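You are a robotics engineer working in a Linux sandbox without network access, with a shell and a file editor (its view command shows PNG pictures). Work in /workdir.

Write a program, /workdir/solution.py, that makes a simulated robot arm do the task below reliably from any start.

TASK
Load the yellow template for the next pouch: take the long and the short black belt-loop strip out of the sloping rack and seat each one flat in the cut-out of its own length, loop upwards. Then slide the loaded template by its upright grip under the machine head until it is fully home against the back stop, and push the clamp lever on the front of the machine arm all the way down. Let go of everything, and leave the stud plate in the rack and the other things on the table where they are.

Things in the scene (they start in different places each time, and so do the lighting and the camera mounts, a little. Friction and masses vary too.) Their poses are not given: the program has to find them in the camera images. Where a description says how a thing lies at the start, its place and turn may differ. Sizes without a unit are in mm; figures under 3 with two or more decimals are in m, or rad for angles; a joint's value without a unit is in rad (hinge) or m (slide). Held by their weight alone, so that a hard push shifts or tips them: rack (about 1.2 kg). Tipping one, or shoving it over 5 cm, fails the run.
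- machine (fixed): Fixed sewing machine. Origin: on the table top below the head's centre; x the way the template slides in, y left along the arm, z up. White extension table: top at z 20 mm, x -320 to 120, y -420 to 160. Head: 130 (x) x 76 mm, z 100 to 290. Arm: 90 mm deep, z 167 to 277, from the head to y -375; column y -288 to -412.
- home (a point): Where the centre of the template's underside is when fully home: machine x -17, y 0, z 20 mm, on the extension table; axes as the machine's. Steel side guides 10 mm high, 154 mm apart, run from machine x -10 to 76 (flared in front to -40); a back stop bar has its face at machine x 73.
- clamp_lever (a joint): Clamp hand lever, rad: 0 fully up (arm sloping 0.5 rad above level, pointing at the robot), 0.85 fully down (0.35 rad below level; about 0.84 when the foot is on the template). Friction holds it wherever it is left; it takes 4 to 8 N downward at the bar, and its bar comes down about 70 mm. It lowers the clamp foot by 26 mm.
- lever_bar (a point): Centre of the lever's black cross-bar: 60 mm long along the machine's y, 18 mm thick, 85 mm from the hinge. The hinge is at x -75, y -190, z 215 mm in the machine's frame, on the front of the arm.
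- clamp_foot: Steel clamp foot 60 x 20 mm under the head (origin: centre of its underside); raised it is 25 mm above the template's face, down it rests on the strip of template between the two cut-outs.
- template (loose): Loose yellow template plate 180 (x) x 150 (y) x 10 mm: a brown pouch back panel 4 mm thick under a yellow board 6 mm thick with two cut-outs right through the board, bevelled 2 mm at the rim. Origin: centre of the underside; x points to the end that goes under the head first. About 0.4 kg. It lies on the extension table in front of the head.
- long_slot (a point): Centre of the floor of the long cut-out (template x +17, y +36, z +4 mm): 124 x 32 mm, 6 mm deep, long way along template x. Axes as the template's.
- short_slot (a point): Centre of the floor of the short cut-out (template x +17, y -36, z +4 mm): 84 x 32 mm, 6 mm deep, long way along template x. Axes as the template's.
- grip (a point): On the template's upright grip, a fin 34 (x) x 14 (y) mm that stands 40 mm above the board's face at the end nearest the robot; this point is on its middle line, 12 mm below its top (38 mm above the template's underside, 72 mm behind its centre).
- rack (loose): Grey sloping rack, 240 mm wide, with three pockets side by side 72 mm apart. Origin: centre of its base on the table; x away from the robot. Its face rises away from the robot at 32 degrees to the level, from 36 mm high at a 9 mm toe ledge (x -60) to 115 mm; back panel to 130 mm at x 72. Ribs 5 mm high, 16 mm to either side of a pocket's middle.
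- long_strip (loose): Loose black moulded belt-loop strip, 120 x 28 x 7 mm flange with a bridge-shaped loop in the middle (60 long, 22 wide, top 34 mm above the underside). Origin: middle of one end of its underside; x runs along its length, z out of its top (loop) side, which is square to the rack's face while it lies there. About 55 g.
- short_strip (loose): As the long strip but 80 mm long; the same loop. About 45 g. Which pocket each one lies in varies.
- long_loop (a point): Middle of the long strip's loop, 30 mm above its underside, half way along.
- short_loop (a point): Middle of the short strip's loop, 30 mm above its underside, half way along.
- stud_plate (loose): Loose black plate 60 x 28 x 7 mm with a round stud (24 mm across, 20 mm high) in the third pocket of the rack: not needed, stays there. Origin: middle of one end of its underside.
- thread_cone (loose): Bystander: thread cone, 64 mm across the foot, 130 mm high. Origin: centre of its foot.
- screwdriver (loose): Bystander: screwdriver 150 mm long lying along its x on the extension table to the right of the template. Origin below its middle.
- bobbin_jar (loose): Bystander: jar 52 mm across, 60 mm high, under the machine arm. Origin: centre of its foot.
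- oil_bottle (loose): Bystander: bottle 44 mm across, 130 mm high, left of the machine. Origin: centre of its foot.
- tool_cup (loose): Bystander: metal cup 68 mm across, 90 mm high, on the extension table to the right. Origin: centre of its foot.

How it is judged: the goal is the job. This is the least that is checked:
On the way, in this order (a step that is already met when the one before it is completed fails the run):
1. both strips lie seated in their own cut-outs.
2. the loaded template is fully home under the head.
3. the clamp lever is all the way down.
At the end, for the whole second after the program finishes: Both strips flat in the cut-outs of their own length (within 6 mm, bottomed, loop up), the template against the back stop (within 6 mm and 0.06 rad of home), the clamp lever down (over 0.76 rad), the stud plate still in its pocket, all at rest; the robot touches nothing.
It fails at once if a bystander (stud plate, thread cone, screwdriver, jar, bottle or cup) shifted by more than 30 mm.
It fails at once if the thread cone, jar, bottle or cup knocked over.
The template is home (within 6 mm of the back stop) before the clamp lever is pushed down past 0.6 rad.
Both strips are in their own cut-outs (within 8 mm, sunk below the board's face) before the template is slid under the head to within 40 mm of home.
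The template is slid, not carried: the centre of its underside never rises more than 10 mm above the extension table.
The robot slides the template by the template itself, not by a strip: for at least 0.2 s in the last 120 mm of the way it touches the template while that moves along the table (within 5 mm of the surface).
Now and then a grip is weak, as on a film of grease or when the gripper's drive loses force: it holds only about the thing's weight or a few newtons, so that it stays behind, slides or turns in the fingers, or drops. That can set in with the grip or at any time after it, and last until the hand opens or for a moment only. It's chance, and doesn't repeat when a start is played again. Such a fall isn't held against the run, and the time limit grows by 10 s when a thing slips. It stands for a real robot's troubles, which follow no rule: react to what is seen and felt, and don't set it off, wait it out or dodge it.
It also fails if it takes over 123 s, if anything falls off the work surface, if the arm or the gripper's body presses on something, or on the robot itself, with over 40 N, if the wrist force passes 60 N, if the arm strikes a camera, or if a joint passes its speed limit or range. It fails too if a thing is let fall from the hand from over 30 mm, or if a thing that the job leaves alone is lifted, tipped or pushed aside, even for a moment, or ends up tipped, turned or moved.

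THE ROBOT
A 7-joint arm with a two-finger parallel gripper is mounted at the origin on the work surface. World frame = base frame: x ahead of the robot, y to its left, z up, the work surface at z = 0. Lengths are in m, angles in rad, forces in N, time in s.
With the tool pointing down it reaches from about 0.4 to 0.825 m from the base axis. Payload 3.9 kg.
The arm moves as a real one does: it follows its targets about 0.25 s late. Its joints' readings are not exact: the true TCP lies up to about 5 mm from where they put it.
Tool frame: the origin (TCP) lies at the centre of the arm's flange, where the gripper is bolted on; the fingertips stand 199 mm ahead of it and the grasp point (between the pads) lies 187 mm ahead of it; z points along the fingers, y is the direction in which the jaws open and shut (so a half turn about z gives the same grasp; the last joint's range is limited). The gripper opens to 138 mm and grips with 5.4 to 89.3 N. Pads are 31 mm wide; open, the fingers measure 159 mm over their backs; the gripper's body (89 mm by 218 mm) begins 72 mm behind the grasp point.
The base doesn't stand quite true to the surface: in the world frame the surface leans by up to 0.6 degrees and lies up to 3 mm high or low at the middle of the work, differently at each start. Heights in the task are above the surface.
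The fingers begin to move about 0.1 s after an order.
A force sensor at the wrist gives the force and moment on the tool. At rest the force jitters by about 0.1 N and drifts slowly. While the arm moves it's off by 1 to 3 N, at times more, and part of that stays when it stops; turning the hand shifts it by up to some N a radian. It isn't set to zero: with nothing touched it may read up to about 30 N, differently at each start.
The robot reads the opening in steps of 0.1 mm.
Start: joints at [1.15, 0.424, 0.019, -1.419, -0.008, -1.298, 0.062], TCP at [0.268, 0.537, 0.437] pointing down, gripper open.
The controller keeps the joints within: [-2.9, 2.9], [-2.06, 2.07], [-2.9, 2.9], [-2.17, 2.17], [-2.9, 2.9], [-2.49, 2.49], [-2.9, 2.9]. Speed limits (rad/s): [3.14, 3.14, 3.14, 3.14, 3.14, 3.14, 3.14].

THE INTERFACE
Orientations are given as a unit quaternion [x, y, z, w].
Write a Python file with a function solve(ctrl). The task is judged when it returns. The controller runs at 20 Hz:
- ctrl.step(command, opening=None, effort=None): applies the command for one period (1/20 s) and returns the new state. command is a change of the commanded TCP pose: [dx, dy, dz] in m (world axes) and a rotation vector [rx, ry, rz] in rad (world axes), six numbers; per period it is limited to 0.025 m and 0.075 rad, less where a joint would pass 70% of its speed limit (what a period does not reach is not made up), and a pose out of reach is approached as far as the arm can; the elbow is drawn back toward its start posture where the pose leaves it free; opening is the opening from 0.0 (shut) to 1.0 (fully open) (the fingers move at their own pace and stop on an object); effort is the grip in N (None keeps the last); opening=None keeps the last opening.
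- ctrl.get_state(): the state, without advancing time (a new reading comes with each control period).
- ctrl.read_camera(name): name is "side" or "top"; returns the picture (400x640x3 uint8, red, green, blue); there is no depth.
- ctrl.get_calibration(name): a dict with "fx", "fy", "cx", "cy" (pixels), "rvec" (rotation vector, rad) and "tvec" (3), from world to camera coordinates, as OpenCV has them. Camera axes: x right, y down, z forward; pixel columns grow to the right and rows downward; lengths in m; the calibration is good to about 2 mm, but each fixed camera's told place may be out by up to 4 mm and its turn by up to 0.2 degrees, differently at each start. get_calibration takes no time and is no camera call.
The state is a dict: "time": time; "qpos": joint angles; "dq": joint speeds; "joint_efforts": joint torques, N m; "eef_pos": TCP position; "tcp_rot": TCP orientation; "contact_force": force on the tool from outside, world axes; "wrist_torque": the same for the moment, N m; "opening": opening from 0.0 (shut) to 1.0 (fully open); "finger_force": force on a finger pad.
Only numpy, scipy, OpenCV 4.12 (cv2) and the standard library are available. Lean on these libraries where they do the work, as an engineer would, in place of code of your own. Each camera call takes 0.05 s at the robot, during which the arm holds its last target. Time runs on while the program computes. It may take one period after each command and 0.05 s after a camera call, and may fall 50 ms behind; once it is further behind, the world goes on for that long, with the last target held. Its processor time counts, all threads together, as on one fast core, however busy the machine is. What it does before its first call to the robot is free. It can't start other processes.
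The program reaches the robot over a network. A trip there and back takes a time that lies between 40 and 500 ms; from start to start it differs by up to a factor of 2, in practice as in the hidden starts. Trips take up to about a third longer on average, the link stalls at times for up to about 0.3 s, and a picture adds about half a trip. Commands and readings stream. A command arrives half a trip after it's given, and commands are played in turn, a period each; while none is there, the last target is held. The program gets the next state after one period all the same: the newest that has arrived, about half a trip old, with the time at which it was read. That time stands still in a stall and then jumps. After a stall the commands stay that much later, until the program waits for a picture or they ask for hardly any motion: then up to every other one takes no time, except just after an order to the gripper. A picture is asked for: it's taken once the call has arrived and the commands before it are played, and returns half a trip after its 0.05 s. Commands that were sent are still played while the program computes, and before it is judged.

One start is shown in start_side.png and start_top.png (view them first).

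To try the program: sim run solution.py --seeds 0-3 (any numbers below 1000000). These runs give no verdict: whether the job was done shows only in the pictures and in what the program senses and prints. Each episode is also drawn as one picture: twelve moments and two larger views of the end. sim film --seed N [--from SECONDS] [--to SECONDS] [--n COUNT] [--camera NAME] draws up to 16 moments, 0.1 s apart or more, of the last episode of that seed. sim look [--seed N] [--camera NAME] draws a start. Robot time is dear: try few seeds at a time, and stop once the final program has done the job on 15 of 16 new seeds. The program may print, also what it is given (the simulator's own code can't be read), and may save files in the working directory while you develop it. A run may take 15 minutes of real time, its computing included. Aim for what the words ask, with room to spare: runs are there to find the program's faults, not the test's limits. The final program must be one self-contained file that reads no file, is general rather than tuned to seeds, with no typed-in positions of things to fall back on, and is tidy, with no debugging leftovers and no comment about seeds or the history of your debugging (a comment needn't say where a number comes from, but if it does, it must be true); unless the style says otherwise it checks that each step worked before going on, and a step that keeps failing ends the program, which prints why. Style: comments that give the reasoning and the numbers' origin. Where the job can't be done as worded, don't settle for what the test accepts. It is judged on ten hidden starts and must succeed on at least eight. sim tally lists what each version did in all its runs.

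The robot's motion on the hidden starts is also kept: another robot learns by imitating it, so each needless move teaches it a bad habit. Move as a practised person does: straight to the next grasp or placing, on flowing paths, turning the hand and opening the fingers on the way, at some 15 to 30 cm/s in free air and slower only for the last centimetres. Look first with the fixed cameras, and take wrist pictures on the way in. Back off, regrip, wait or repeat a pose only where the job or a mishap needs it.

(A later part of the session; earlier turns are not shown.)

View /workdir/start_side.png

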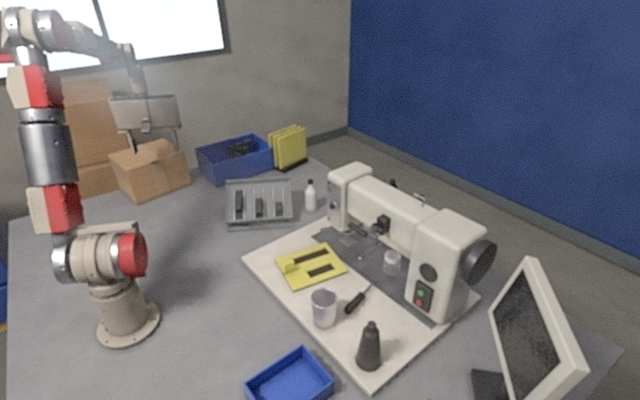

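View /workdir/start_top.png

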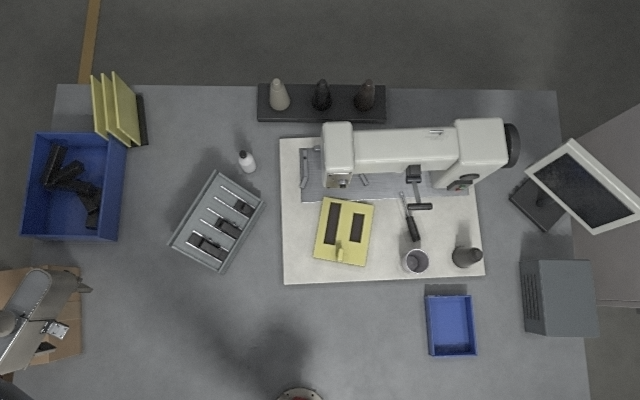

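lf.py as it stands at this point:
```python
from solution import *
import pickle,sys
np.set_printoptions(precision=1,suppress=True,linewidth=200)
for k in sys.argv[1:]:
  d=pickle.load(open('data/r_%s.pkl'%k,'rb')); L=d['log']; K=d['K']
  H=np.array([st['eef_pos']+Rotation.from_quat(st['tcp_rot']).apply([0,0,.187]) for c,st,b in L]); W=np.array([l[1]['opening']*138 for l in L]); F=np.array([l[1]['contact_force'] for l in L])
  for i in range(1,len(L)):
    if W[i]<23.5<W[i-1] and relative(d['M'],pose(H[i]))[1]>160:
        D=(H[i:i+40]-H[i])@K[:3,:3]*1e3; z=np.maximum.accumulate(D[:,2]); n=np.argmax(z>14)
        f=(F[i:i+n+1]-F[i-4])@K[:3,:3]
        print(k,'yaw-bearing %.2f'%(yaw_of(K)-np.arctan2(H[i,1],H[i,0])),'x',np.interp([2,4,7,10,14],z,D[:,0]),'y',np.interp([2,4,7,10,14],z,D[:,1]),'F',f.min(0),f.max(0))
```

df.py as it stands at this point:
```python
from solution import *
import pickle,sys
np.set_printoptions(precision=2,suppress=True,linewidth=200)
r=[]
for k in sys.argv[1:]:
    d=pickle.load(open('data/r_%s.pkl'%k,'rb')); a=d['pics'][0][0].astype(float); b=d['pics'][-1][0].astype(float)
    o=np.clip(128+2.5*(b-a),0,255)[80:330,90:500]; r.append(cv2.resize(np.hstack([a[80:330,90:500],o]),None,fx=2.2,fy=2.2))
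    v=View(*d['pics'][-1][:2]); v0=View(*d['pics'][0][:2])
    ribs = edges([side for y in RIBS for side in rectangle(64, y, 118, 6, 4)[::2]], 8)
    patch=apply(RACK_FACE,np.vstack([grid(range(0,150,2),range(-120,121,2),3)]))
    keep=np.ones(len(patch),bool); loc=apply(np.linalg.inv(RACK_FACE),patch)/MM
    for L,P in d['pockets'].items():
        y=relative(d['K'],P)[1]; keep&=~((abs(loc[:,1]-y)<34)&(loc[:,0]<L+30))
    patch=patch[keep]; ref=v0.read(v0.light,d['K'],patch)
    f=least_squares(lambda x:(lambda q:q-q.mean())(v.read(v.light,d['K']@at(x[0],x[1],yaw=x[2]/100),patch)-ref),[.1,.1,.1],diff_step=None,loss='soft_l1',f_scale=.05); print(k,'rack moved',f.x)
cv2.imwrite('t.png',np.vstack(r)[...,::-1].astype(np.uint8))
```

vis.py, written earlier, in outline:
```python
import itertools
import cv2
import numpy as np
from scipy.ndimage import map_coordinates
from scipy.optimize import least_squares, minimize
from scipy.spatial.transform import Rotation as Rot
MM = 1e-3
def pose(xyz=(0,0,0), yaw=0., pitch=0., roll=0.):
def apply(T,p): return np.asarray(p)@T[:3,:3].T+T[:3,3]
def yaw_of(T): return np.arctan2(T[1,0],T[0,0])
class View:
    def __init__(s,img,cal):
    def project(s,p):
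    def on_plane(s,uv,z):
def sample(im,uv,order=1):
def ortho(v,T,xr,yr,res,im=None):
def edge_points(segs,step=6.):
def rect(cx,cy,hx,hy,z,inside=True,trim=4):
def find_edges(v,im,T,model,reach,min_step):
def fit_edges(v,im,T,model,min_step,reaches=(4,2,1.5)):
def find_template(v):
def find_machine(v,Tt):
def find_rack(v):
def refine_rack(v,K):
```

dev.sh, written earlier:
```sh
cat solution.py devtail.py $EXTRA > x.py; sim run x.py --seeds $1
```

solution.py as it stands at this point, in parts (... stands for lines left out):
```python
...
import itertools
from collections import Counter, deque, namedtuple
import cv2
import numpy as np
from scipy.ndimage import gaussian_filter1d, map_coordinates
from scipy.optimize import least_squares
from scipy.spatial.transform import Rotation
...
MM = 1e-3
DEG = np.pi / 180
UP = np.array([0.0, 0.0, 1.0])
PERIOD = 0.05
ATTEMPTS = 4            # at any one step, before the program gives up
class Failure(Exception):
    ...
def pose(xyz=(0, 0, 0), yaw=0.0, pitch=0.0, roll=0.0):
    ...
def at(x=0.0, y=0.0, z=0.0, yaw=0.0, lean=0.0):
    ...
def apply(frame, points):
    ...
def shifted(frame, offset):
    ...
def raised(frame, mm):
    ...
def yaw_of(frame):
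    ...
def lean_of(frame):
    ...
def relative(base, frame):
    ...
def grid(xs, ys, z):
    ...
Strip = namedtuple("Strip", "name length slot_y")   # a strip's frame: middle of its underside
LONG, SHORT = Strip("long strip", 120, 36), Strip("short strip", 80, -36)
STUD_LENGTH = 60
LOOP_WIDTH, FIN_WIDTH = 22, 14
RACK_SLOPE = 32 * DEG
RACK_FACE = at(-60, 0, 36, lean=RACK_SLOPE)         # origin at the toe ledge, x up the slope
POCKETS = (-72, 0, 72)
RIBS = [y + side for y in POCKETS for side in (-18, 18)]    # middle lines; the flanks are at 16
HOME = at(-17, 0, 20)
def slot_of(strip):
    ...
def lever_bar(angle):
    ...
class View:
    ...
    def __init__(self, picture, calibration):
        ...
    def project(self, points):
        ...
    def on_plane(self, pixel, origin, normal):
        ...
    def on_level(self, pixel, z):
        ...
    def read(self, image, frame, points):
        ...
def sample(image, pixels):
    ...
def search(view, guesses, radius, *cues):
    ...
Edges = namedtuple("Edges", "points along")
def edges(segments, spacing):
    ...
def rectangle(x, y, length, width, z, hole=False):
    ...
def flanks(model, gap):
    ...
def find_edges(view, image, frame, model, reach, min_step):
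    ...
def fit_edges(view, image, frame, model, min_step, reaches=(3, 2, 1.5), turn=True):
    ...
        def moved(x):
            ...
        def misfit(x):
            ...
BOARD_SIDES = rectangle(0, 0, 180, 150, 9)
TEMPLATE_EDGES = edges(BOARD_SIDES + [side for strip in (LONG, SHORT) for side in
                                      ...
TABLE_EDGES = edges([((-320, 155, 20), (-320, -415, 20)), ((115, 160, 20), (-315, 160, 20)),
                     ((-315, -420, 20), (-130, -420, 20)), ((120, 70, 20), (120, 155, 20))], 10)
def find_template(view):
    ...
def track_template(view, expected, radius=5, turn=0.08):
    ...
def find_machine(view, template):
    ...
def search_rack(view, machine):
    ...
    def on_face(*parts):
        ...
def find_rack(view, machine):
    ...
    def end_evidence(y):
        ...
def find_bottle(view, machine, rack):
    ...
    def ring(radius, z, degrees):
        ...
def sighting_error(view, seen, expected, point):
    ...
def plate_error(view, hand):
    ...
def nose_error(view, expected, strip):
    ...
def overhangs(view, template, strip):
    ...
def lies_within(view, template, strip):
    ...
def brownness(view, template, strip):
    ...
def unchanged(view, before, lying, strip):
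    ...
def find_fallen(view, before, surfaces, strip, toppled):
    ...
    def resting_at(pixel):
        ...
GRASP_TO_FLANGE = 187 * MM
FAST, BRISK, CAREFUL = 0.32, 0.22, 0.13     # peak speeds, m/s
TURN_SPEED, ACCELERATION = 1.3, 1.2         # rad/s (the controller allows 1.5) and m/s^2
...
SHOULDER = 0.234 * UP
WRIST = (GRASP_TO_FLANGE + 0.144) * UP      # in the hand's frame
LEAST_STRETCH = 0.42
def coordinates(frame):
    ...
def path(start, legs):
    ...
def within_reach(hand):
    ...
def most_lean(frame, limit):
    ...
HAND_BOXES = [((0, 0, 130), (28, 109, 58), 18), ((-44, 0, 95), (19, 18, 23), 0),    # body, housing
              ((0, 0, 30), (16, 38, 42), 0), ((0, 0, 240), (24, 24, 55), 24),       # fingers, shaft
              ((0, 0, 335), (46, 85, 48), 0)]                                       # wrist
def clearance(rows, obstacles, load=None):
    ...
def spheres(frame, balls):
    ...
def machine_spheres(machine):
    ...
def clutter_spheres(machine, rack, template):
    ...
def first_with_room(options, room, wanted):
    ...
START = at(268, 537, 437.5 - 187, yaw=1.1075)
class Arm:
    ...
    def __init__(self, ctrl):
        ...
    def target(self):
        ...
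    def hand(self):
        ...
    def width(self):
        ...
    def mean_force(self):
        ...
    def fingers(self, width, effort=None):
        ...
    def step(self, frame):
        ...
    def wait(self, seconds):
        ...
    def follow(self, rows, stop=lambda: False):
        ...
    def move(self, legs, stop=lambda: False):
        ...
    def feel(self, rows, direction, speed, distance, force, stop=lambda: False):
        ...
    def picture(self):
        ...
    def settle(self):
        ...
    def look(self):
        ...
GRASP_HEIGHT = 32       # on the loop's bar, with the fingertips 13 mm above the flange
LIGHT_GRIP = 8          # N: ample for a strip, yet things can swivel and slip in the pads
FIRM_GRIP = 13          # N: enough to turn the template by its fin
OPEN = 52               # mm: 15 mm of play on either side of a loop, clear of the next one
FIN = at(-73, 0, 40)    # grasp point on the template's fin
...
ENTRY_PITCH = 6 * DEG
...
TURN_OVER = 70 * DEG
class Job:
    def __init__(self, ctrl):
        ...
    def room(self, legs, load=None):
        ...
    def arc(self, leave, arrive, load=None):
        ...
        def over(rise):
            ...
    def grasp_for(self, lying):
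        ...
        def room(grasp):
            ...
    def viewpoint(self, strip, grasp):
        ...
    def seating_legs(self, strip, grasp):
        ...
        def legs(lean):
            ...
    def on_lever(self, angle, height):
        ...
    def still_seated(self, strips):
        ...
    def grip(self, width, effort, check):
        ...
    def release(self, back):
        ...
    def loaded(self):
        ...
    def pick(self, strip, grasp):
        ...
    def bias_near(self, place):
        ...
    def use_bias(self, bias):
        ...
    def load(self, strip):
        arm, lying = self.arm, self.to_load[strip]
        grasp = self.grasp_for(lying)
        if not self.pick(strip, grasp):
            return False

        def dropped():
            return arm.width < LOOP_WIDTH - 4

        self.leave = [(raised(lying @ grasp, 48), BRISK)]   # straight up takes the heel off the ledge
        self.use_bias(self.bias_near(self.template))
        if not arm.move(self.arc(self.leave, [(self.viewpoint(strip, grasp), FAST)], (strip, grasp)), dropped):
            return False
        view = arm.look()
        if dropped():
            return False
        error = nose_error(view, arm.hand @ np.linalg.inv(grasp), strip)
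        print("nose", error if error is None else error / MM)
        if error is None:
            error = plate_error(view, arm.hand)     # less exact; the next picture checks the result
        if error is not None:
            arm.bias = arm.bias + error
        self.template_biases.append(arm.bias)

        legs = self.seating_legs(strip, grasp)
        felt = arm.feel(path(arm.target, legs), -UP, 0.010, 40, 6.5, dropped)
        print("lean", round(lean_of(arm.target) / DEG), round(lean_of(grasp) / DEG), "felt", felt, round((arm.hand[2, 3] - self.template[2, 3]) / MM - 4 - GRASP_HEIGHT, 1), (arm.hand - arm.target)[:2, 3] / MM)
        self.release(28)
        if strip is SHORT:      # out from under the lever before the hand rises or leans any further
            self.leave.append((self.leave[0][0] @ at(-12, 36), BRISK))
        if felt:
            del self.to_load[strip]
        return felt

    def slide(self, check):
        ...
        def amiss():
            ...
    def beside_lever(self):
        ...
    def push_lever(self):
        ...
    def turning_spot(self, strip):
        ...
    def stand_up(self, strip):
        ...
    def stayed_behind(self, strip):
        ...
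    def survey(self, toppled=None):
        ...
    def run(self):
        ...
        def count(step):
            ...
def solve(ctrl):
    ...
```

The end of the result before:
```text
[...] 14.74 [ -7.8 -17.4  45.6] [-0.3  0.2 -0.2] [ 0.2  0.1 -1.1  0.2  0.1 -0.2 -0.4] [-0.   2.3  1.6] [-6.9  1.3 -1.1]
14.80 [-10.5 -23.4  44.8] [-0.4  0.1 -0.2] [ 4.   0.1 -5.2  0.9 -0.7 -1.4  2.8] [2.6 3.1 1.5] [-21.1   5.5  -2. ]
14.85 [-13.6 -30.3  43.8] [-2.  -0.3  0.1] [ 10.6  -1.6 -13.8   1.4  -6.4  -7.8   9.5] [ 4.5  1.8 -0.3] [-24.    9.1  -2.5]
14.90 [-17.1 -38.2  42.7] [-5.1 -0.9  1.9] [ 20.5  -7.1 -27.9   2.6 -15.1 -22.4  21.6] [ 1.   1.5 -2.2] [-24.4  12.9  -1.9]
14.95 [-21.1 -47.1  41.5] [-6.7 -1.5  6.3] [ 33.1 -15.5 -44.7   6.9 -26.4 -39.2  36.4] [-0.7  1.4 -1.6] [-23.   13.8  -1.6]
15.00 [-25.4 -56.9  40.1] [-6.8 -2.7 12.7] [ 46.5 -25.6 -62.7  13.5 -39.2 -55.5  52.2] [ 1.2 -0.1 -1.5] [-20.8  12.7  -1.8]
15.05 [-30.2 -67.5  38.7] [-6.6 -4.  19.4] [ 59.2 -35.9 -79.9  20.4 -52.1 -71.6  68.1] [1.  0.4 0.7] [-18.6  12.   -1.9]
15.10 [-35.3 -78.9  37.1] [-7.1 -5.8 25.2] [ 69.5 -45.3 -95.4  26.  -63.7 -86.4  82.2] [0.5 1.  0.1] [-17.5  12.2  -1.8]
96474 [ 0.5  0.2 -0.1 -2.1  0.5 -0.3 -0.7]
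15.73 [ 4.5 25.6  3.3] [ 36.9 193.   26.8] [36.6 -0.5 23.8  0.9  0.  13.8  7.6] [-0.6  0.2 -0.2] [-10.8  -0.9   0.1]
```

```bash
cd /workdir && python3 - <<'E'
s=open('solution.py').read()
def rep(a,b):
    global s
    assert s.count(a)==1,(s.count(a),a); s=s.replace(a,b)
rep('''        self.leave = [(raised(lying @ grasp, 48), BRISK)]   # straight up takes the heel off the ledge
        self.use_bias(self.bias_near(self.template))
''','''        # The shoulder breaks away later than the wrist, so a rising hand first swings some 5 mm toward
        # the robot. Starting gently and 7 mm uphill keeps the heel from dragging the rack by its ledge.
        clear = shifted(lying @ grasp, lying[:3, 0] * (1, 1, 0) * 16 * MM * np.sin(lean_of(lying)))
        self.leave = [(raised(clear, 15), 0.06), (raised(clear, 50), BRISK)]
        self.use_bias(self.bias_near(self.template))
''')
open('solution.py','w').write(s)
E
sh dev.sh 110,100,113 2>&1 | grep -v -E "WARN|settle" | tee o.txt; sim tally | tail -2; I=$(grep -oP "^ +id \K\d+" o.txt); python3 lf.py $I; python3 df.py $I
```

```text
seed 110: ran (60.63 s, 0.57 s of it while the program computed)
  peaks (forces smoothed over 0.04 s; joint_speed as a share of its limit): {'wrist_N': 20.25, 'joint_speed': 0.53}
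  printed:
    plate [7.18 2.44 0.  ]
    nose [ 0.86  2.59 -0.  ]
    lean 6 0 felt True -0.3 [-0.32 -0.21]
    moved [0.2  0.22 0.  ] [1.46 0.63 0.6  0.97] [ 1.13  0.25 -0.26  0.61] [6.14 0.09]
    nose [ 1.45 -0.26  0.  ]
    lean 6 0 felt True 0.8 [ 1.33 -0.21]
    moved [ 0.47 -0.   -0.  ] [1.41 0.04 0.65  nan] [1.31 0.32 9.87 1.83] [6.21 6.01]
    moved [ 0.8   0.11 -0.  ] [ 1.62 -0.47  0.62   nan] [ 1.9  -0.29  1.06  1.71] [6.46 4.98]
    slide False [-89.29  -5.98   0.02]
    slide False [-94.5  -10.37   0.03]
    slide False [-92.03  -7.26   0.08]
    Stopped: sliding the template home failed 4 times.
    id 98329 t 58.5
seed 100: ran (46.19 s, 0.38 s of it while the program computed)
  peaks (forces smoothed over 0.04 s; joint_speed as a share of its limit): {'wrist_N': 27.78, 'joint_speed': 0.34}
  printed:
    plate [3.52 8.7  0.  ]
    nose [-0.28  1.76  0.  ]
    lean 6 0 felt True 0.2 [ 0.   -0.08]
    moved [-0.07  0.07  0.  ] [1.01 0.59 1.13 0.95] [-0.25 -0.34  0.66  0.42] [4.34 0.26]
    nose [ 0.87 -0.43  0.  ]
    lean 6 0 felt True -0.4 [2.67 0.71]
    moved [-0.11 -0.18 -0.  ] [1.04 0.33 1.42 0.44] [1.36 1.72 1.59 0.17] [5.64 4.55]
    slide True [ 2.2  -0.44  0.  ]
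    home [-0.79  1.39  0.  ]
    lever True 0.3
    id 96668 t 44.0
seed 113: ran (34.88 s, 0.33 s of it while the program computed)
  peaks (forces smoothed over 0.04 s; joint_speed as a share of its limit): {'wrist_N': 23.5, 'joint_speed': 0.76}
  printed:
    plate [-2.93  1.73  0.  ]
    nose [ 3.28  0.04 -0.  ]
    lean 6 0 felt True -1.5 [ 0.14 -0.21]
    moved [0.28 0.08 0.  ] [1.28 0.01 1.09 1.05] [ 0.92 -0.51  0.04  0.97] [ 5.53 -0.05]
    nose [-0.8   0.53 -0.  ]
    lean 6 0 felt True -3.2 [ 0.36 -0.19]
    moved [ 0.5   0.11 -0.01] [1.32 0.34 1.19  nan] [1.86 0.68 0.83 1.6 ] [6.85 6.34]
    slide True [ 2.32 -1.86 -0.  ]
    home [ 0.31 -0.96  0.01]
    lever True 2.6
    id 95505 t 33.0
seed 100 drawn, picture: /workdir/pics/film_28_100.png
seed 110 drawn, picture: /workdir/pics/film_28_110.png
seed 113 drawn, picture: /workdir/pics/film_28_113.png
3 run
version 9, x.py: 3 runs, on seeds 100,110,113; peak wrist force 28 N, highest fall 1 mm, largest shift of a thing to be left alone 2 mm
The program as it stands hasn't run.
98329 yaw-bearing 0.45 x [-0.4 -0.1  0.7  1.5  2.4] y [1.9 1.9 1.7 1.6 1.4] F [-1.4 -1.6 -1.8] [2.9 1.  3.6]
98329 yaw-bearing 0.56 x [-1.2 -1.  -0.8 -0.6 -0.3] y [ 0.9  0.3 -0.7 -1.7 -2.7] F [-0.5 -1.6 -3.1] [2.5 0.6 5.2]
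96668 yaw-bearing 0.52 x [-0.3  0.3  1.1  1.7  2.4] y [1.8 1.4 0.8 0.5 0. ] F [-1.8 -1.1 -1.8] [0.8 0.9 4.1]
96668 yaw-bearing 0.52 x [1.6 2.1 2.7 3.2 3.8] y [4.8 5.2 5.2 5.1 5. ] F [-5.  -3.4 -3.8] [0.7 2.4 7. ]
96668 yaw-bearing 0.43 x [0.1 0.6 1.3 2.1 2.7] y [2.3 2.  1.6 1.  0.3] F [-1.9 -1.3 -2.5] [3.2 1.  4. ]
95505 yaw-bearing 0.55 x [-0.2 -0.1  0.5  1.1  1.7] y [2.6 2.3 1.6 1.  0.2] F [-1.2 -1.1 -2.3] [1.2 2.3 2.3]
95505 yaw-bearing 0.66 x [-1.6 -1.1 -0.4  0.2  0.9] y [ 0.6  0.3 -0.4 -1.  -1.7] F [-0.5 -0.8 -1.4] [3.4 0.6 5.7]
98329 rack moved [-1.11  0.76 -0.17]
96668 rack moved [0.69 1.66 0.32]
95505 rack moved [-0.67  0.29 -0.39]
```

View /workdir/pics/film_28_110.png

```bash
cd /workdir && cat > sl.py <<'E'
from solution import *
import pickle,sys
np.set_printoptions(precision=1,suppress=True,linewidth=200)
d=pickle.load(open('data/r_%s.pkl'%sys.argv[1],'rb')); L=d['log']; M=d['M']; Mi=np.linalg.inv(M); F0=None
print([round(p[2]['time'],1) for p in d['pics']])
for i,(c,st,b) in enumerate(L):
    if float(sys.argv[2])<st['time']<float(sys.argv[3]) and i%int(sys.argv[4])==0:
        R=Rotation.from_quat(st['tcp_rot']); h=st['eef_pos']+R.apply([0,0,.187])-b
        e=Rotation.from_matrix(M[:3,:3].T@R.as_matrix()@np.diag([1,-1,-1])).as_euler('ZYX',degrees=True)
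        if F0 is None: F0=st['contact_force']
        print('%.2f'%st['time'],apply(Mi,c[:3]-b)*1e3,apply(Mi,h)*1e3,e,'F',M[:3,:3].T@(st['contact_force']-F0),'w %.1f ff %.1f'%(st['opening']*138,st['finger_force']))
E
python3 sl.py 98329 21 42 3; cat pics.py
```

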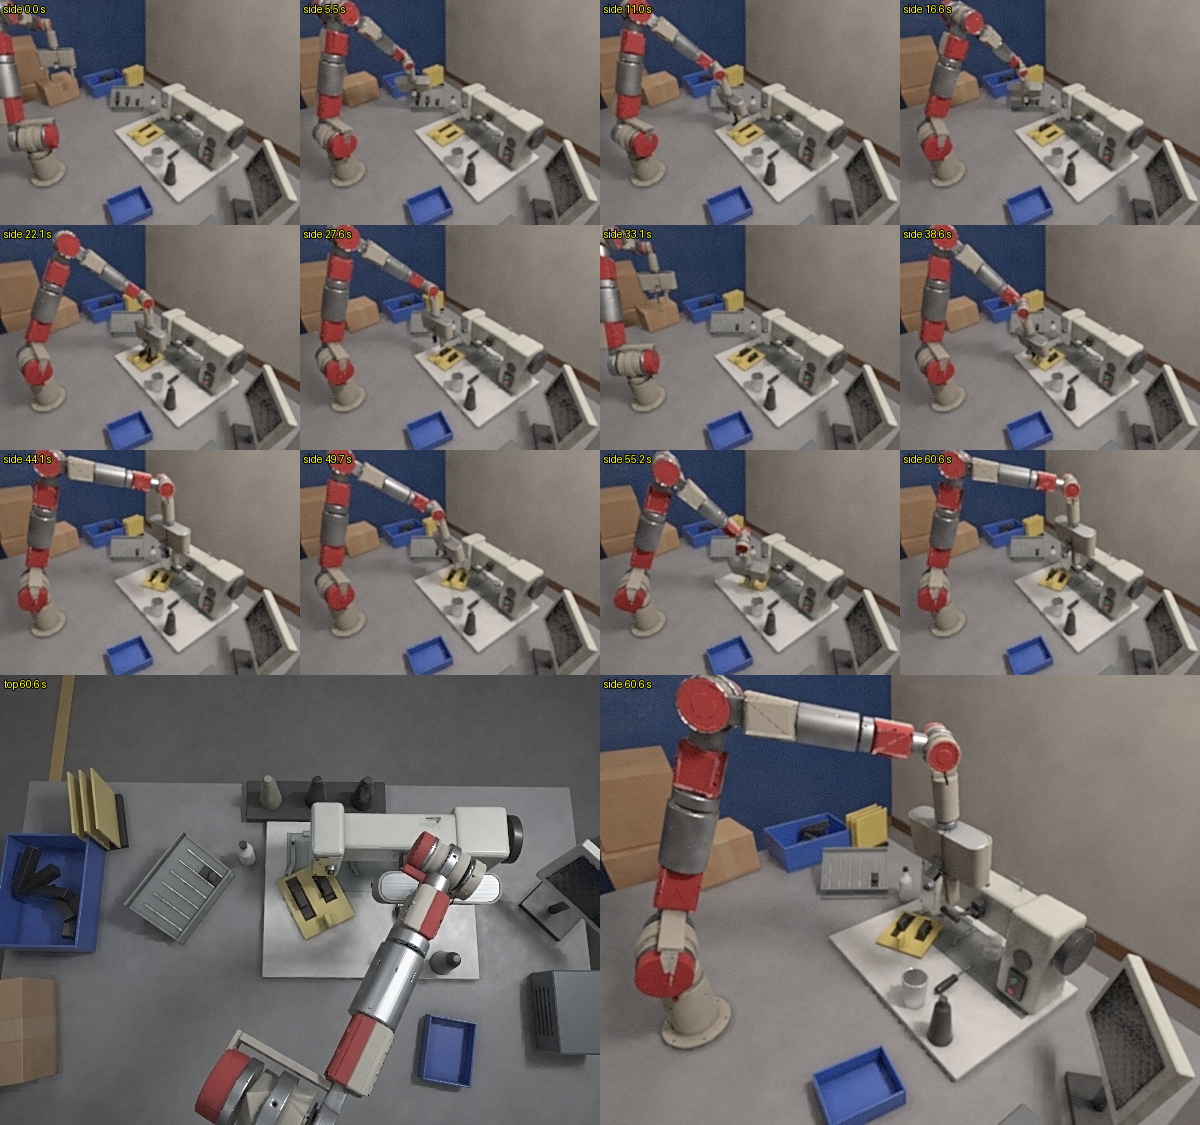

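```text
[0.4, 4.7, 10.5, 16.4, 20.3, 25.3, 32.2, 38.7, 43.2, 50.9, 58.5, 59.1]
21.01 [-162.8   21.6  104.4] [-176.2  110.8  112.8] [  6.7 -19.1   0. ] F [0. 0. 0.] w 22.0 ff 8.0
21.16 [-160.8    3.7   94. ] [-173.2   96.7  113.3] [  6.9 -17.2   0. ] F [1.6 0.6 2. ] w 22.0 ff 8.0
21.31 [-159.5   -8.4   81.6] [-170.    72.6  110.4] [  6.8 -13.8  -0.1] F [1.9 0.3 1.8] w 22.0 ff 8.0
21.46 [-159.2  -10.7   72.8] [-166.6   46.4  107.2] [  6.7 -10.3  -0.1] F [1.9 0.6 0.8] w 22.0 ff 8.0
21.61 [-159.2  -10.7   68.7] [-164.    22.1  101.4] [ 6.5 -7.8 -0.1] F [0.7 1.2 0.7] w 22.0 ff 8.0
21.76 [-159.2  -10.7   67.2] [-162.9    0.5   91.4] [ 6.1 -6.6 -0.1] F [ 2.  -2.8  1.3] w 22.0 ff 8.0
21.89 [-159.2  -10.7   65.7] [-162.    -6.    81.8] [ 6.3 -6.   0.1] F [1.7 0.7 0.5] w 22.0 ff 8.0
22.06 [-159.2  -10.7   64.2] [-158.9   -9.4   74.1] [ 6.4 -6.1  0. ] F [1.3 0.4 0.6] w 22.0 ff 8.0
22.21 [-159.2  -10.7   62.7] [-156.4  -10.2   71.2] [ 6.6 -6.3 -0.1] F [2.2 0.4 0.8] w 22.0 ff 8.0
22.34 [-159.2  -10.7   61.2] [-156.   -10.5   69.2] [ 6.6 -6.3 -0.1] F [2.2 1.  1.4] w 22.0 ff 8.0
22.51 [-159.2  -10.7   59.7] [-157.9  -10.6   66.1] [ 6.5 -6.1 -0. ] F [1.6 0.8 1.5] w 22.0 ff 8.0
22.66 [-159.2  -10.7   58.2] [-158.7  -10.7   64.1] [ 6.5 -6.1 -0. ] F [1.7 0.6 1.6] w 22.0 ff 8.0
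22.81 [-159.2  -10.7   56.7] [-159.1  -10.8   62.4] [ 6.5 -6.  -0. ] F [1.9 0.7 1.2] w 22.0 ff 8.0
22.97 [-159.2  -10.7   55.2] [-159.2  -10.8   60.7] [ 6.5 -6.  -0. ] F [1.8 0.5 1.2] w 22.0 ff 8.0
23.10 [-159.2  -10.7   53.7] [-159.3  -10.8   59.4] [ 6.4 -6.  -0. ] F [1.7 0.4 1.6] w 22.0 ff 8.0
23.26 [-159.2  -10.7   52.2] [-158.7  -11.    58.4] [ 6.5 -6.1 -0. ] F [1.8 0.3 4.2] w 22.0 ff 8.0
23.40 [-159.2  -10.7   50.7] [-157.8  -11.    57.2] [ 6.5 -6.2 -0.1] F [2.8 0.6 5.2] w 22.0 ff 8.0
23.56 [-158.5  -10.8   49.7] [-157.9  -10.8   55.1] [ 6.5 -6.1 -0. ] F [2.7 1.  4.5] w 22.0 ff 8.0
23.70 [-159.5  -10.9   58.9] [-158.2  -10.8   54.7] [ 6.5 -6.  -0. ] F [-0.   0.9 14.7] w 22.0 ff 8.0
23.85 [-168.    -0.9   76.3] [-158.   -10.8   54. ] [ 6.5 -6.1 -0. ] F [-0.6  1.1 16.7] w 22.0 ff 8.0
24.01 [-195.3   17.2   81.1] [-158.2  -10.4   50.6] [ 6.5 -6.1 -0. ] F [2.4 0.3 0.8] w 28.0 ff 0.0
24.16 [-227.7   17.7   88.1] [-159.4  -10.1   49.5] [ 6.5 -5.9 -0. ] F [3.3 0.4 1.3] w 50.4 ff 0.0
24.30 [-251.2   15.2   90.3] [-163.3  -10.3   58.1] [ 6.2 -5.6  0. ] F [ 3.1 -0.4  2.1] w 51.9 ff 0.0
24.45 [-253.8   14.9   75.3] [-174.1    4.9   71.6] [ 6.6 -6.4  0.1] F [1.5 2.2 1.9] w 52.0 ff 0.0
24.61 [-250.9   15.2   61.4] [-201.2   22.3   80.4] [ 7.5 -7.7  0.2] F [3.1 1.8 2.8] w 52.0 ff 0.0
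25.38 [-250.4   15.2   60. ] [-250.6   15.2   61.9] [  6.5 -12.   -0. ] F [2.  0.6 1.3] w 52.0 ff 0.0
25.52 [-241.6   12.6   61.8] [-250.7   14.8   60.5] [  6.4 -12.   -0. ] F [1.6 0.8 1.7] w 52.0 ff 0.0
25.68 [-217.     5.3   66.6] [-250.7   14.8   60. ] [  6.4 -12.   -0. ] F [1.4 0.6 1.7] w 52.0 ff 0.0
25.82 [-186.7   -3.7   72.5] [-250.8   14.9   59.8] [  6.4 -12.   -0. ] F [1.7 0.8 1.7] w 52.0 ff 0.0
25.98 [-166.9   -8.2   76.5] [-252.4   15.2   57.8] [  6.4 -11.4   0.2] F [-0.9  0.9  0.6] w 52.0 ff 0.0
26.13 [-170.3    8.2   76.8] [-235.2   11.6   61.4] [  6.5 -10.5   0.2] F [-0.4  0.5  1.3] w 52.0 ff 0.0
26.27 [-177.1   22.9   86.9] [-212.2    4.5   65.7] [ 6.4 -9.1  0.2] F [-0.3 -0.3  3. ] w 52.0 ff 0.0
26.41 [-178.    24.7  105.2] [-190.6   -2.4   69.5] [ 6.3 -7.6  0.2] F [1.8 0.1 1. ] w 52.0 ff 0.0
26.58 [-179.9   28.8  107.6] [-176.2   -8.2   73.4] [ 5.7 -6.4 -0. ] F [ 2.3 -1.9  2. ] w 52.0 ff 0.0
26.73 [-183.6   36.8  109.6] [-176.8   10.3   74.5] [ 6.2 -5.7  0.2] F [1.9 1.4 1. ] w 52.0 ff 0.0
26.88 [-189.5   49.3  112.7] [-177.3   25.3   87.9] [ 7.  -5.7  0.2] F [2.7 2.2 1.4] w 52.0 ff 0.0
27.03 [-197.6   66.8  117. ] [-178.4   25.7  100.4] [ 6.8 -5.9  0. ] F [2.9 0.2 1.8] w 52.0 ff 0.0
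27.18 [-208.1   89.3  122.6] [-179.3   29.1  107. ] [ 7.1 -6.1 -0. ] F [1.9 1.1 0.3] w 52.0 ff 0.0
27.34 [-220.9  116.7  129.3] [-181.3   35.4  112.3] [ 7.7 -6.2 -0.1] F [ 0.9 -0.8  1.4] w 52.0 ff 0.0
27.47 [-235.7  148.5  137.2] [-188.1   49.2  114. ] [ 8.9 -5.9 -0. ] F [2.1 1.  1.7] w 52.0 ff 0.0
27.57 [-252.4  184.1  145.9] [-194.1   61.2  116.4] [10.1 -5.7 -0. ] F [2.  0.4 0.6] w 52.0 ff 0.0
27.57 [-270.5  222.8  155.5] [-194.1   61.2  116.4] [10.1 -5.7 -0. ] F [2.  0.4 0.6] w 52.0 ff 0.0
27.92 [-289.6  263.7  165.6] [-220.9  119.   129.9] [15.7 -5.1  0. ] F [2.  1.1 0.4] w 52.0 ff 0.0
28.09 [-309.2  305.8  176. ] [-232.   146.8  135.4] [18.6 -4.9  0.1] F [2.  3.  1.3] w 52.0 ff 0.0
28.22 [-329.   348.2  186.4] [-236.8  147.5  138. ] [18.6 -4.7 -0.2] F [ 3.3 -1.7  0.3] w 52.0 ff 0.0
28.38 [-348.4  389.8  196.7] [-250.7  178.1  145.8] [21.4 -4.3 -0.1] F [ 2.2 -1.2  2. ] w 52.0 ff 0.0
28.51 [-367.   429.6  206.5] [-265.7  216.1  153. ] [25.2 -4.1  0.1] F [2.6 0.1 2.3] w 52.0 ff 0.0
28.68 [-384.4  466.7  215.7] [-290.4  260.8  162.1] [29.7 -3.2  0.1] F [ 1.8 -0.   2. ] w 52.0 ff 0.0
28.83 [-400.1  500.4  224. ] [-310.5  298.9  170.8] [33.5 -2.6  0.1] F [2.  0.7 1.5] w 52.0 ff 0.0
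28.98 [-413.9  529.9  231.2] [-328.   337.1  180.6] [37.3 -2.2  0. ] F [3.3 0.3 1.8] w 52.0 ff 0.0
29.12 [-425.4  554.7  237.3] [-346.7  378.2  193.6] [41.3 -2.1 -0. ] F [ 2.3 -1.   2.8] w 52.0 ff 0.0
29.28 [-434.7  574.5  242.2] [-366.1  420.   205. ] [45.4 -1.8 -0. ] F [1.3 0.8 1.6] w 52.0 ff 0.0
29.43 [-441.6  589.3  245.9] [-383.4  456.9  214.3] [49.  -1.4 -0.1] F [1.9 1.  1. ] w 52.0 ff 0.0
29.59 [-446.3  599.3  248.3] [-400.   492.3  223.2] [52.5 -1.  -0.1] F [2.  0.4 3.1] w 52.0 ff 0.0
29.73 [-449.   605.1  249.8] [-413.2  520.3  230.1] [55.2 -0.7 -0.1] F [2.9 2.1 2.3] w 52.0 ff 0.0
29.88 [-450.1  607.5  250.4] [-424.9  546.1  236.4] [57.7 -0.6 -0.1] F [2.4 1.8 2.8] w 52.0 ff 0.0
30.04 [-450.4  608.   250.5] [-434.4  569.4  241.9] [59.8 -0.6 -0. ] F [1.6 1.7 2.2] w 52.0 ff 0.0
30.18 [-450.4  608.   250.5] [-441.3  585.1  245.2] [61.2 -0.4 -0. ] F [2.8 1.8 1.8] w 52.0 ff 0.0
30.33 [-450.4  608.   250.5] [-447.   597.1  247.4] [62.3 -0.2  0.1] F [3.1 2.  1.5] w 52.0 ff 0.0
30.46 [-450.4  608.   250.5] [-450.6  603.6  248.6] [63.  -0.1  0.1] F [3.  1.5 2.2] w 52.0 ff 0.0
30.63 [-450.4  608.   250.5] [-452.   607.6  249.8] [63.5 -0.  -0.1] F [2.9 1.5 1.9] w 52.0 ff 0.0
30.78 [-450.4  608.   250.5] [-450.6  607.6  250.1] [63.3 -0.  -0.1] F [2.8 1.3 1.3] w 52.0 ff 0.0
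30.92 [-450.4  608.   250.5] [-448.6  606.8  250.2] [63.1 -0.  -0. ] F [2.7 1.  1. ] w 52.0 ff 0.0
31.08 [-450.4  608.   250.5] [-445.2  605.   250.2] [62.7 -0.  -0.1] F [3.8 0.3 1.1] w 52.0 ff 0.0
31.23 [-450.4  608.   250.5] [-445.6  604.9  250.3] [62.7  0.  -0.2] F [3.  0.3 0.8] w 52.0 ff 0.0
31.38 [-450.4  608.   250.5] [-449.7  607.5  250.2] [63.2 -0.  -0. ] F [2.4 1.2 1.1] w 52.0 ff 0.0
32.36 [-450.4  608.   250.5] [-450.8  608.2  250.2] [63.3 -0.   0. ] F [2.3 1.1 1.8] w 52.0 ff 0.0
32.51 [-450.3  607.7  250.4] [-450.3  607.8  250.2] [63.3 -0.   0. ] F [2.6 1.  1.6] w 52.0 ff 0.0
32.66 [-449.9  606.6  250.1] [-450.3  607.8  250.2] [63.3 -0.  -0. ] F [2.6 1.1 1.6] w 52.0 ff 0.0
32.81 [-449.1  604.2  249.5] [-450.5  607.9  250.2] [63.3 -0.  -0. ] F [2.7 1.  1.5] w 52.0 ff 0.0
32.96 [-447.7  599.9  248.4] [-450.5  607.6  250. ] [63.3  0.   0. ] F [2.4 1.  1.9] w 52.0 ff 0.0
33.11 [-445.6  593.6  246.8] [-450.4  607.1  250. ] [63.2  0.   0. ] F [2.8 0.9 1.7] w 52.0 ff 0.0
33.26 [-442.7  585.   244.5] [-449.5  606.6  250. ] [63.1 -0.   0. ] F [2.6 1.  1.8] w 52.0 ff 0.0
33.41 [-439.   574.   241.7] [-447.4  606.2  249.2] [62.8 -0.3  0. ] F [2.4 1.2 3.5] w 52.0 ff 0.0
33.56 [-434.5  560.4  238.1] [-446.7  600.1  245.9] [62.4 -0.1  0. ] F [2.6 1.2 2.2] w 52.0 ff 0.0
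33.69 [-429.2  544.3  233.9] [-445.7  593.9  245.3] [62.  -0.3  0. ] F [2.9 1.  2.3] w 52.0 ff 0.0
33.85 [-423.   525.7  229.1] [-443.5  584.6  243.7] [61.3 -0.6  0. ] F [2.1 1.4 1.2] w 52.0 ff 0.0
33.99 [-416.   504.8  223.7] [-439.4  573.6  241.3] [60.3 -0.8 -0. ] F [1.5 1.4 1.7] w 52.0 ff 0.0
34.16 [-408.4  481.7  217.7] [-433.9  558.   237.4] [58.9 -1.2 -0. ] F [2.3 1.4 1.6] w 52.0 ff 0.0
34.31 [-400.   456.7  211.2] [-428.1  541.5  233.2] [57.4 -1.6 -0. ] F [2.  1.1 0.3] w 52.0 ff 0.0
34.45 [-391.2  430.   204.3] [-422.1  523.8  228.6] [55.9 -2.  -0. ] F [2.8 0.8 1.5] w 52.0 ff 0.0
34.62 [-381.8  401.9  197. ] [-415.   499.2  222.7] [53.8 -2.3 -0. ] F [2.5 1.2 1.9] w 52.0 ff 0.0
34.76 [-372.1  372.8  189.4] [-408.1  476.6  217. ] [51.9 -2.7 -0. ] F [1.2 2.7 2.6] w 52.0 ff 0.0
34.90 [-362.2  342.9  181.6] [-400.3  453.   211. ] [49.8 -3.2 -0. ] F [2.1 0.3 2.5] w 52.0 ff 0.0
35.06 [-352.1  312.5  173.7] [-390.9  424.9  203.8] [47.3 -3.9 -0. ] F [ 3.3 -0.2  0.7] w 52.0 ff 0.0
35.21 [-342.   282.2  165.8] [-381.6  396.9  196.6] [44.8 -4.6 -0. ] F [0.6 1.8 0.7] w 52.0 ff 0.0
35.36 [-332.   252.1  158. ] [-371.7  368.2  189. ] [42.3 -5.3  0. ] F [2.9 0.5 1.2] w 52.0 ff 0.0
35.51 [-322.2  222.7  150.4] [-361.   339.1  181. ] [39.6 -6.2  0. ] F [ 2.5 -0.4  1.3] w 52.0 ff 0.0
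35.65 [-312.8  194.3  143. ] [-351.1  310.9  173.3] [37.1 -6.9  0. ] F [3.5 0.5 2.2] w 52.0 ff 0.0
35.80 [-303.8  167.3  136. ] [-340.9  280.9  165.3] [34.5 -7.6  0. ] F [ 0.6 -1.   1.3] w 52.0 ff 0.0
35.95 [-295.3  141.8  129.4] [-331.   251.1  158. ] [31.8 -8.4  0.1] F [1.6 0.3 1.1] w 52.0 ff 0.0
36.11 [-287.5  118.2  123.2] [-320.4  220.6  152.1] [29.1 -9.4  0.1] F [ 2.9 -0.3  1.8] w 52.0 ff 0.0
36.25 [-280.3   96.7  117.7] [-311.6  194.1  145.5] [ 26.8 -10.1   0.1] F [2.4 0.9 1.1] w 52.0 ff 0.0
36.40 [-273.9   77.6  112.7] [-302.7  167.3  138.6] [ 24.4 -10.7   0.1] F [ 1.3 -0.1  1.3] w 52.0 ff 0.0
36.55 [-268.4   60.8  108.3] [-294.4  142.1  132.1] [ 22.2 -11.3   0.1] F [1.3 1.8 1.6] w 52.0 ff 0.0
36.71 [-263.6   46.6  104.6] [-286.2  117.4  125.7] [ 20.  -11.9   0.1] F [1.5 0.3 1.3] w 52.0 ff 0.0
36.84 [-259.7   34.9  101.6] [-280.8   98.2  120.4] [ 18.3 -12.2   0.1] F [2.5 0.6 1.7] w 52.0 ff 0.0
37.01 [-256.7   25.6   99.2] [-276.2   76.8  113.6] [ 16.4 -12.5   0.1] F [0.6 0.7 1. ] w 52.0 ff 0.0
37.17 [-254.4   18.8   97.4] [-272.7   59.1  107.4] [ 14.8 -12.6   0.2] F [0.8 0.5 0.9] w 52.0 ff 0.0
37.31 [-252.8   14.    96.2] [-265.8   45.   104.4] [ 13.6 -13.1   0. ] F [2.2 0.2 2.2] w 52.0 ff 0.0
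37.46 [-251.8   11.2   95.4] [-261.1   33.   101.4] [ 12.6 -13.4  -0. ] F [1.7 0.9 1.3] w 52.0 ff 0.0
37.58 [-251.3    9.8   94.8] [-257.9   26.2   99.3] [ 12.  -13.6  -0. ] F [1.  0.9 0.8] w 52.0 ff 0.0
37.76 [-248.8    9.8   85. ] [-254.9   18.7   97.1] [ 11.4 -13.8  -0. ] F [1.6 0.3 1.4] w 52.0 ff 0.0
37.90 [-244.4   10.6   67.2] [-253.2   14.5   96. ] [ 11.  -13.9  -0. ] F [2.2 0.2 1.8] w 52.0 ff 0.0
38.05 [-242.7   10.9   60. ] [-252.2   11.6   95.2] [ 10.7 -13.9  -0. ] F [1.7 0.5 1.4] w 52.0 ff 0.0
38.84 [-242.7   10.9   60. ] [-242.2   10.7   60.7] [ 10.5 -14.1  -0. ] F [1.1 1.  1.8] w 52.0 ff 0.0
38.98 [-242.7   10.9   60. ] [-242.4   10.8   60.2] [ 10.5 -14.   -0. ] F [1.4 0.8 2. ] w 52.0 ff 0.0
39.14 [-242.7   10.9   60. ] [-242.6   10.8   59.9] [ 10.5 -14.   -0. ] F [1.2 0.7 1.8] w 52.0 ff 0.0
39.29 [-242.7   10.9   60. ] [-242.7   10.8   59.8] [ 10.5 -14.   -0. ] F [1.3 0.7 1.9] w 26.7 ff 0.0
39.44 [-242.6   10.9   60. ] [-242.6   10.7   59.8] [ 10.2 -14.    0.1] F [1.7 0.4 1.9] w 14.0 ff 13.0
39.59 [-237.4    9.1   60. ] [-242.6   10.7   59.8] [ 10.2 -14.    0.1] F [1.5 0.  2. ] w 14.0 ff 13.0
39.74 [-221.8    4.8   60. ] [-242.6   10.7   59.8] [ 10.2 -14.    0.1] F [1.5 0.1 2.1] w 14.0 ff 13.0
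39.88 [-201.    1.   60.] [-242.6   10.7   59.8] [ 10.2 -14.    0.1] F [1.5 0.1 2. ] w 14.0 ff 13.0
40.04 [-181.4    0.    60. ] [-242.2   10.7   59.7] [ 10.2 -14.    0. ] F [-3.9  0.7 23.2] w 14.0 ff 13.0
40.18 [-160.3    0.    60. ] [-235.2   10.4   59.4] [  8.4 -14.1  -0. ] F [-3.9  1.9 22. ] w 14.0 ff 13.0
40.33 [-138.    0.   60.] [-220.9   10.8   58.1] [  5.3 -14.3   0.1] F [-2.6  2.3 15.4] w 14.0 ff 8.0
40.49 [-118.    0.   60.] [-202.1    8.6   57.6] [  2.7 -15.2   0.1] F [-2.3  2.  14.3] w 14.0 ff 8.0
40.64 [-103.3    0.    60. ] [-190.4    2.5   54.7] [  1.8 -15.6  -0.2] F [-8.9 -0.3  9.4] w 15.9 ff 7.8
40.78 [-95.3   0.   60. ] [-173.5   -9.9   54.5] [  0.6 -17.1  -0.7] F [-9.1 -4.7  3.9] w 20.9 ff 7.3
40.94 [-96.5  -0.   62.8] [-150.2  -10.7   54.3] [  0.4 -19.   -0.8] F [-7.1 -4.5  2.7] w 16.7 ff 6.9
41.08 [-107.2   -0.7   88.8] [-129.6  -11.4   55.3] [  0.1 -20.9  -0.8] F [-0.7 -3.2  2. ] w 6.4 ff 0.2
41.24 [-122.    -3.5  129.7] [-108.6    8.7   55.9] [  0.6 -22.5   0.2] F [2.  3.8 1.1] w 0.8 ff 0.0
41.38 [-133.7   -8.3  168.9] [-100.2    5.7   59. ] [  0.4 -23.4   0.1] F [1.6 1.8 3.9] w 27.8 ff 0.9
41.53 [-146.6  -14.3  213.9] [-102.5    2.3   64.9] [  0.2 -23.1   0.1] F [ 1.1  2.1 -1.8] w 50.8 ff 0.1
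41.69 [-158.2  -24.3  255.5] [-113.2   -5.    94.7] [ -0.3 -22.4   0.1] F [ 2.2  0.8 -0.1] w 51.9 ff 0.0
41.84 [-164.1  -51.7  283.8] [-123.6   -6.4  130.5] [ -0.1 -20.8   0.2] F [ 2.5 -0.3  0.3] w 52.0 ff 0.0
41.99 [-163.4  -95.2  295. ] [-134.3   -6.2  169.7] [  0.3 -18.3   0.3] F [2.1 0.6 0.2] w 52.0 ff 0.0
from solution import *; from vis import ortho
import pickle,sys
rows=[]
for k in sys.argv[1:]:
    d=pickle.load(open('data/r_%s.pkl'%k,'rb')); r=[]
    for im,c,st,T in d['pics'][2:][:6]:
        v=View(im,c); v.rgb=im.astype(np.float32); r.append(ortho(v,d['M']@at(z=30),(-.29,.0),(-.11,.17),.0009)[:322,:311]*1.2)
    cv2.putText(r[0],k,(0,15),0,.6,(255,0,0)); rows.append(np.hstack(r+[r[0]*0]*(6-len(r))))
cv2.imwrite('t.png',np.vstack(rows)[...,::-1])
```

```bash
cd /workdir && cat > oh.py <<'E'
from solution import *; from vis import ortho
import pickle,sys
np.set_printoptions(precision=1,suppress=True,linewidth=200)
r=[]
for k in sys.argv[1:]:
    k,i=k.split(':'); d=pickle.load(open('data/r_%s.pkl'%k,'rb')); im,c,st,T=d['pics'][int(i)]; v=View(im,c); v.rgb=im.astype(np.float32); T=track_template(v,T)
    r.append(ortho(v,T@at(z=8),(-.1,.1),(-.09,.09),.0004)[:500,:450]*1.3)
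    for side in rectangle(17, SHORT.slot_y, SHORT.length + 4, 32, 8, hole=True):
        model = edges([side], 3); hits, _, found = find_edges(v, v.grey, T, model, 4, 8)
        points = np.array([v.on_level(hit, T[2, 3] + 8 * MM) for hit in hits])
        beyond = (apply(np.linalg.inv(T), points) - model.points) @ np.cross(UP, model.along[0])
        print(k,np.where(found,beyond/MM,np.nan))
cv2.imwrite('t.png',np.hstack(r)[...,::-1])
E
python3 oh.py 98329:5 98329:7 95505:5 2>&1 | grep -v WARN
```

View /workdir/t.png

```text
98329 [0.9 1.  1.1 1.1 1.  1.1 1.3 1.6 1.5 1.5 1.5 1.4 1.2 1.2 1.1 1.3 1.4 1.5 1.4 1.4 1.3 1.3 1.3 1.4 1.5]
98329 [-0.2  0.2  0.6  0.7  0.6  0.4  0.2  0.1]
98329 [ 0.3  0.8  1.3  1.5 10.1  9.9  9.8  9.9 10.1 10.6 10.8 10.8 10.7 10.5  0.8  0.7 11.  11.1 11.  10.7  1.   1.5  1.5  1.4  1.2]
98329 [1.2 1.3 1.7 2.1 2.3 2.2 2.  1.7]
98329 [1.5 1.5 1.5 1.6 1.6 1.7 1.7 1.8 1.8 1.8 1.8 1.8 1.9 2.  2.1 2.2 2.2 2.1 2.1 2.3 2.4 2.3 2.2 2.2 2.2]
98329 [-0.3 -0.5 -0.6 -0.3 -0.2 -0.3 -0.2  0. ]
98329 [-0.1  0.4  0.8  0.9  1.1  1.   1.1  1.2  1.3  1.1  1.   0.8  0.8  1.   1.2  1.2  1.2  1.2  1.6  1.7  1.7  1.5  0.8  0.2  0. ]
98329 [2.5 2.3 1.9 1.5 1.4 1.4 1.6 1.8]
95505 [ 1.3  1.3  1.2  0.8  0.1 -0.3  0.1  0.5  1.2  1.5  1.7  1.8  2.2  2.3  2.6  2.2  1.9  1.9  2.1  2.2  2.1  2.   2.   2.1  2.1]
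95505 [1.  0.8 0.4 0.3 0.3 0.6 0.8 1.4]
95505 [ 0.8  0.7  0.6  0.5  0.6  0.7  0.8  0.8  0.8  1.1  1.4  1.5  1.4  1.2  1.2  1.2  1.1  0.7  0.1 -0.1  0.1  0.6  1.1  1.5  1.5]
95505 [1.7 1.8 1.5 1.4 1.6 1.8 1.6 1.3]
```

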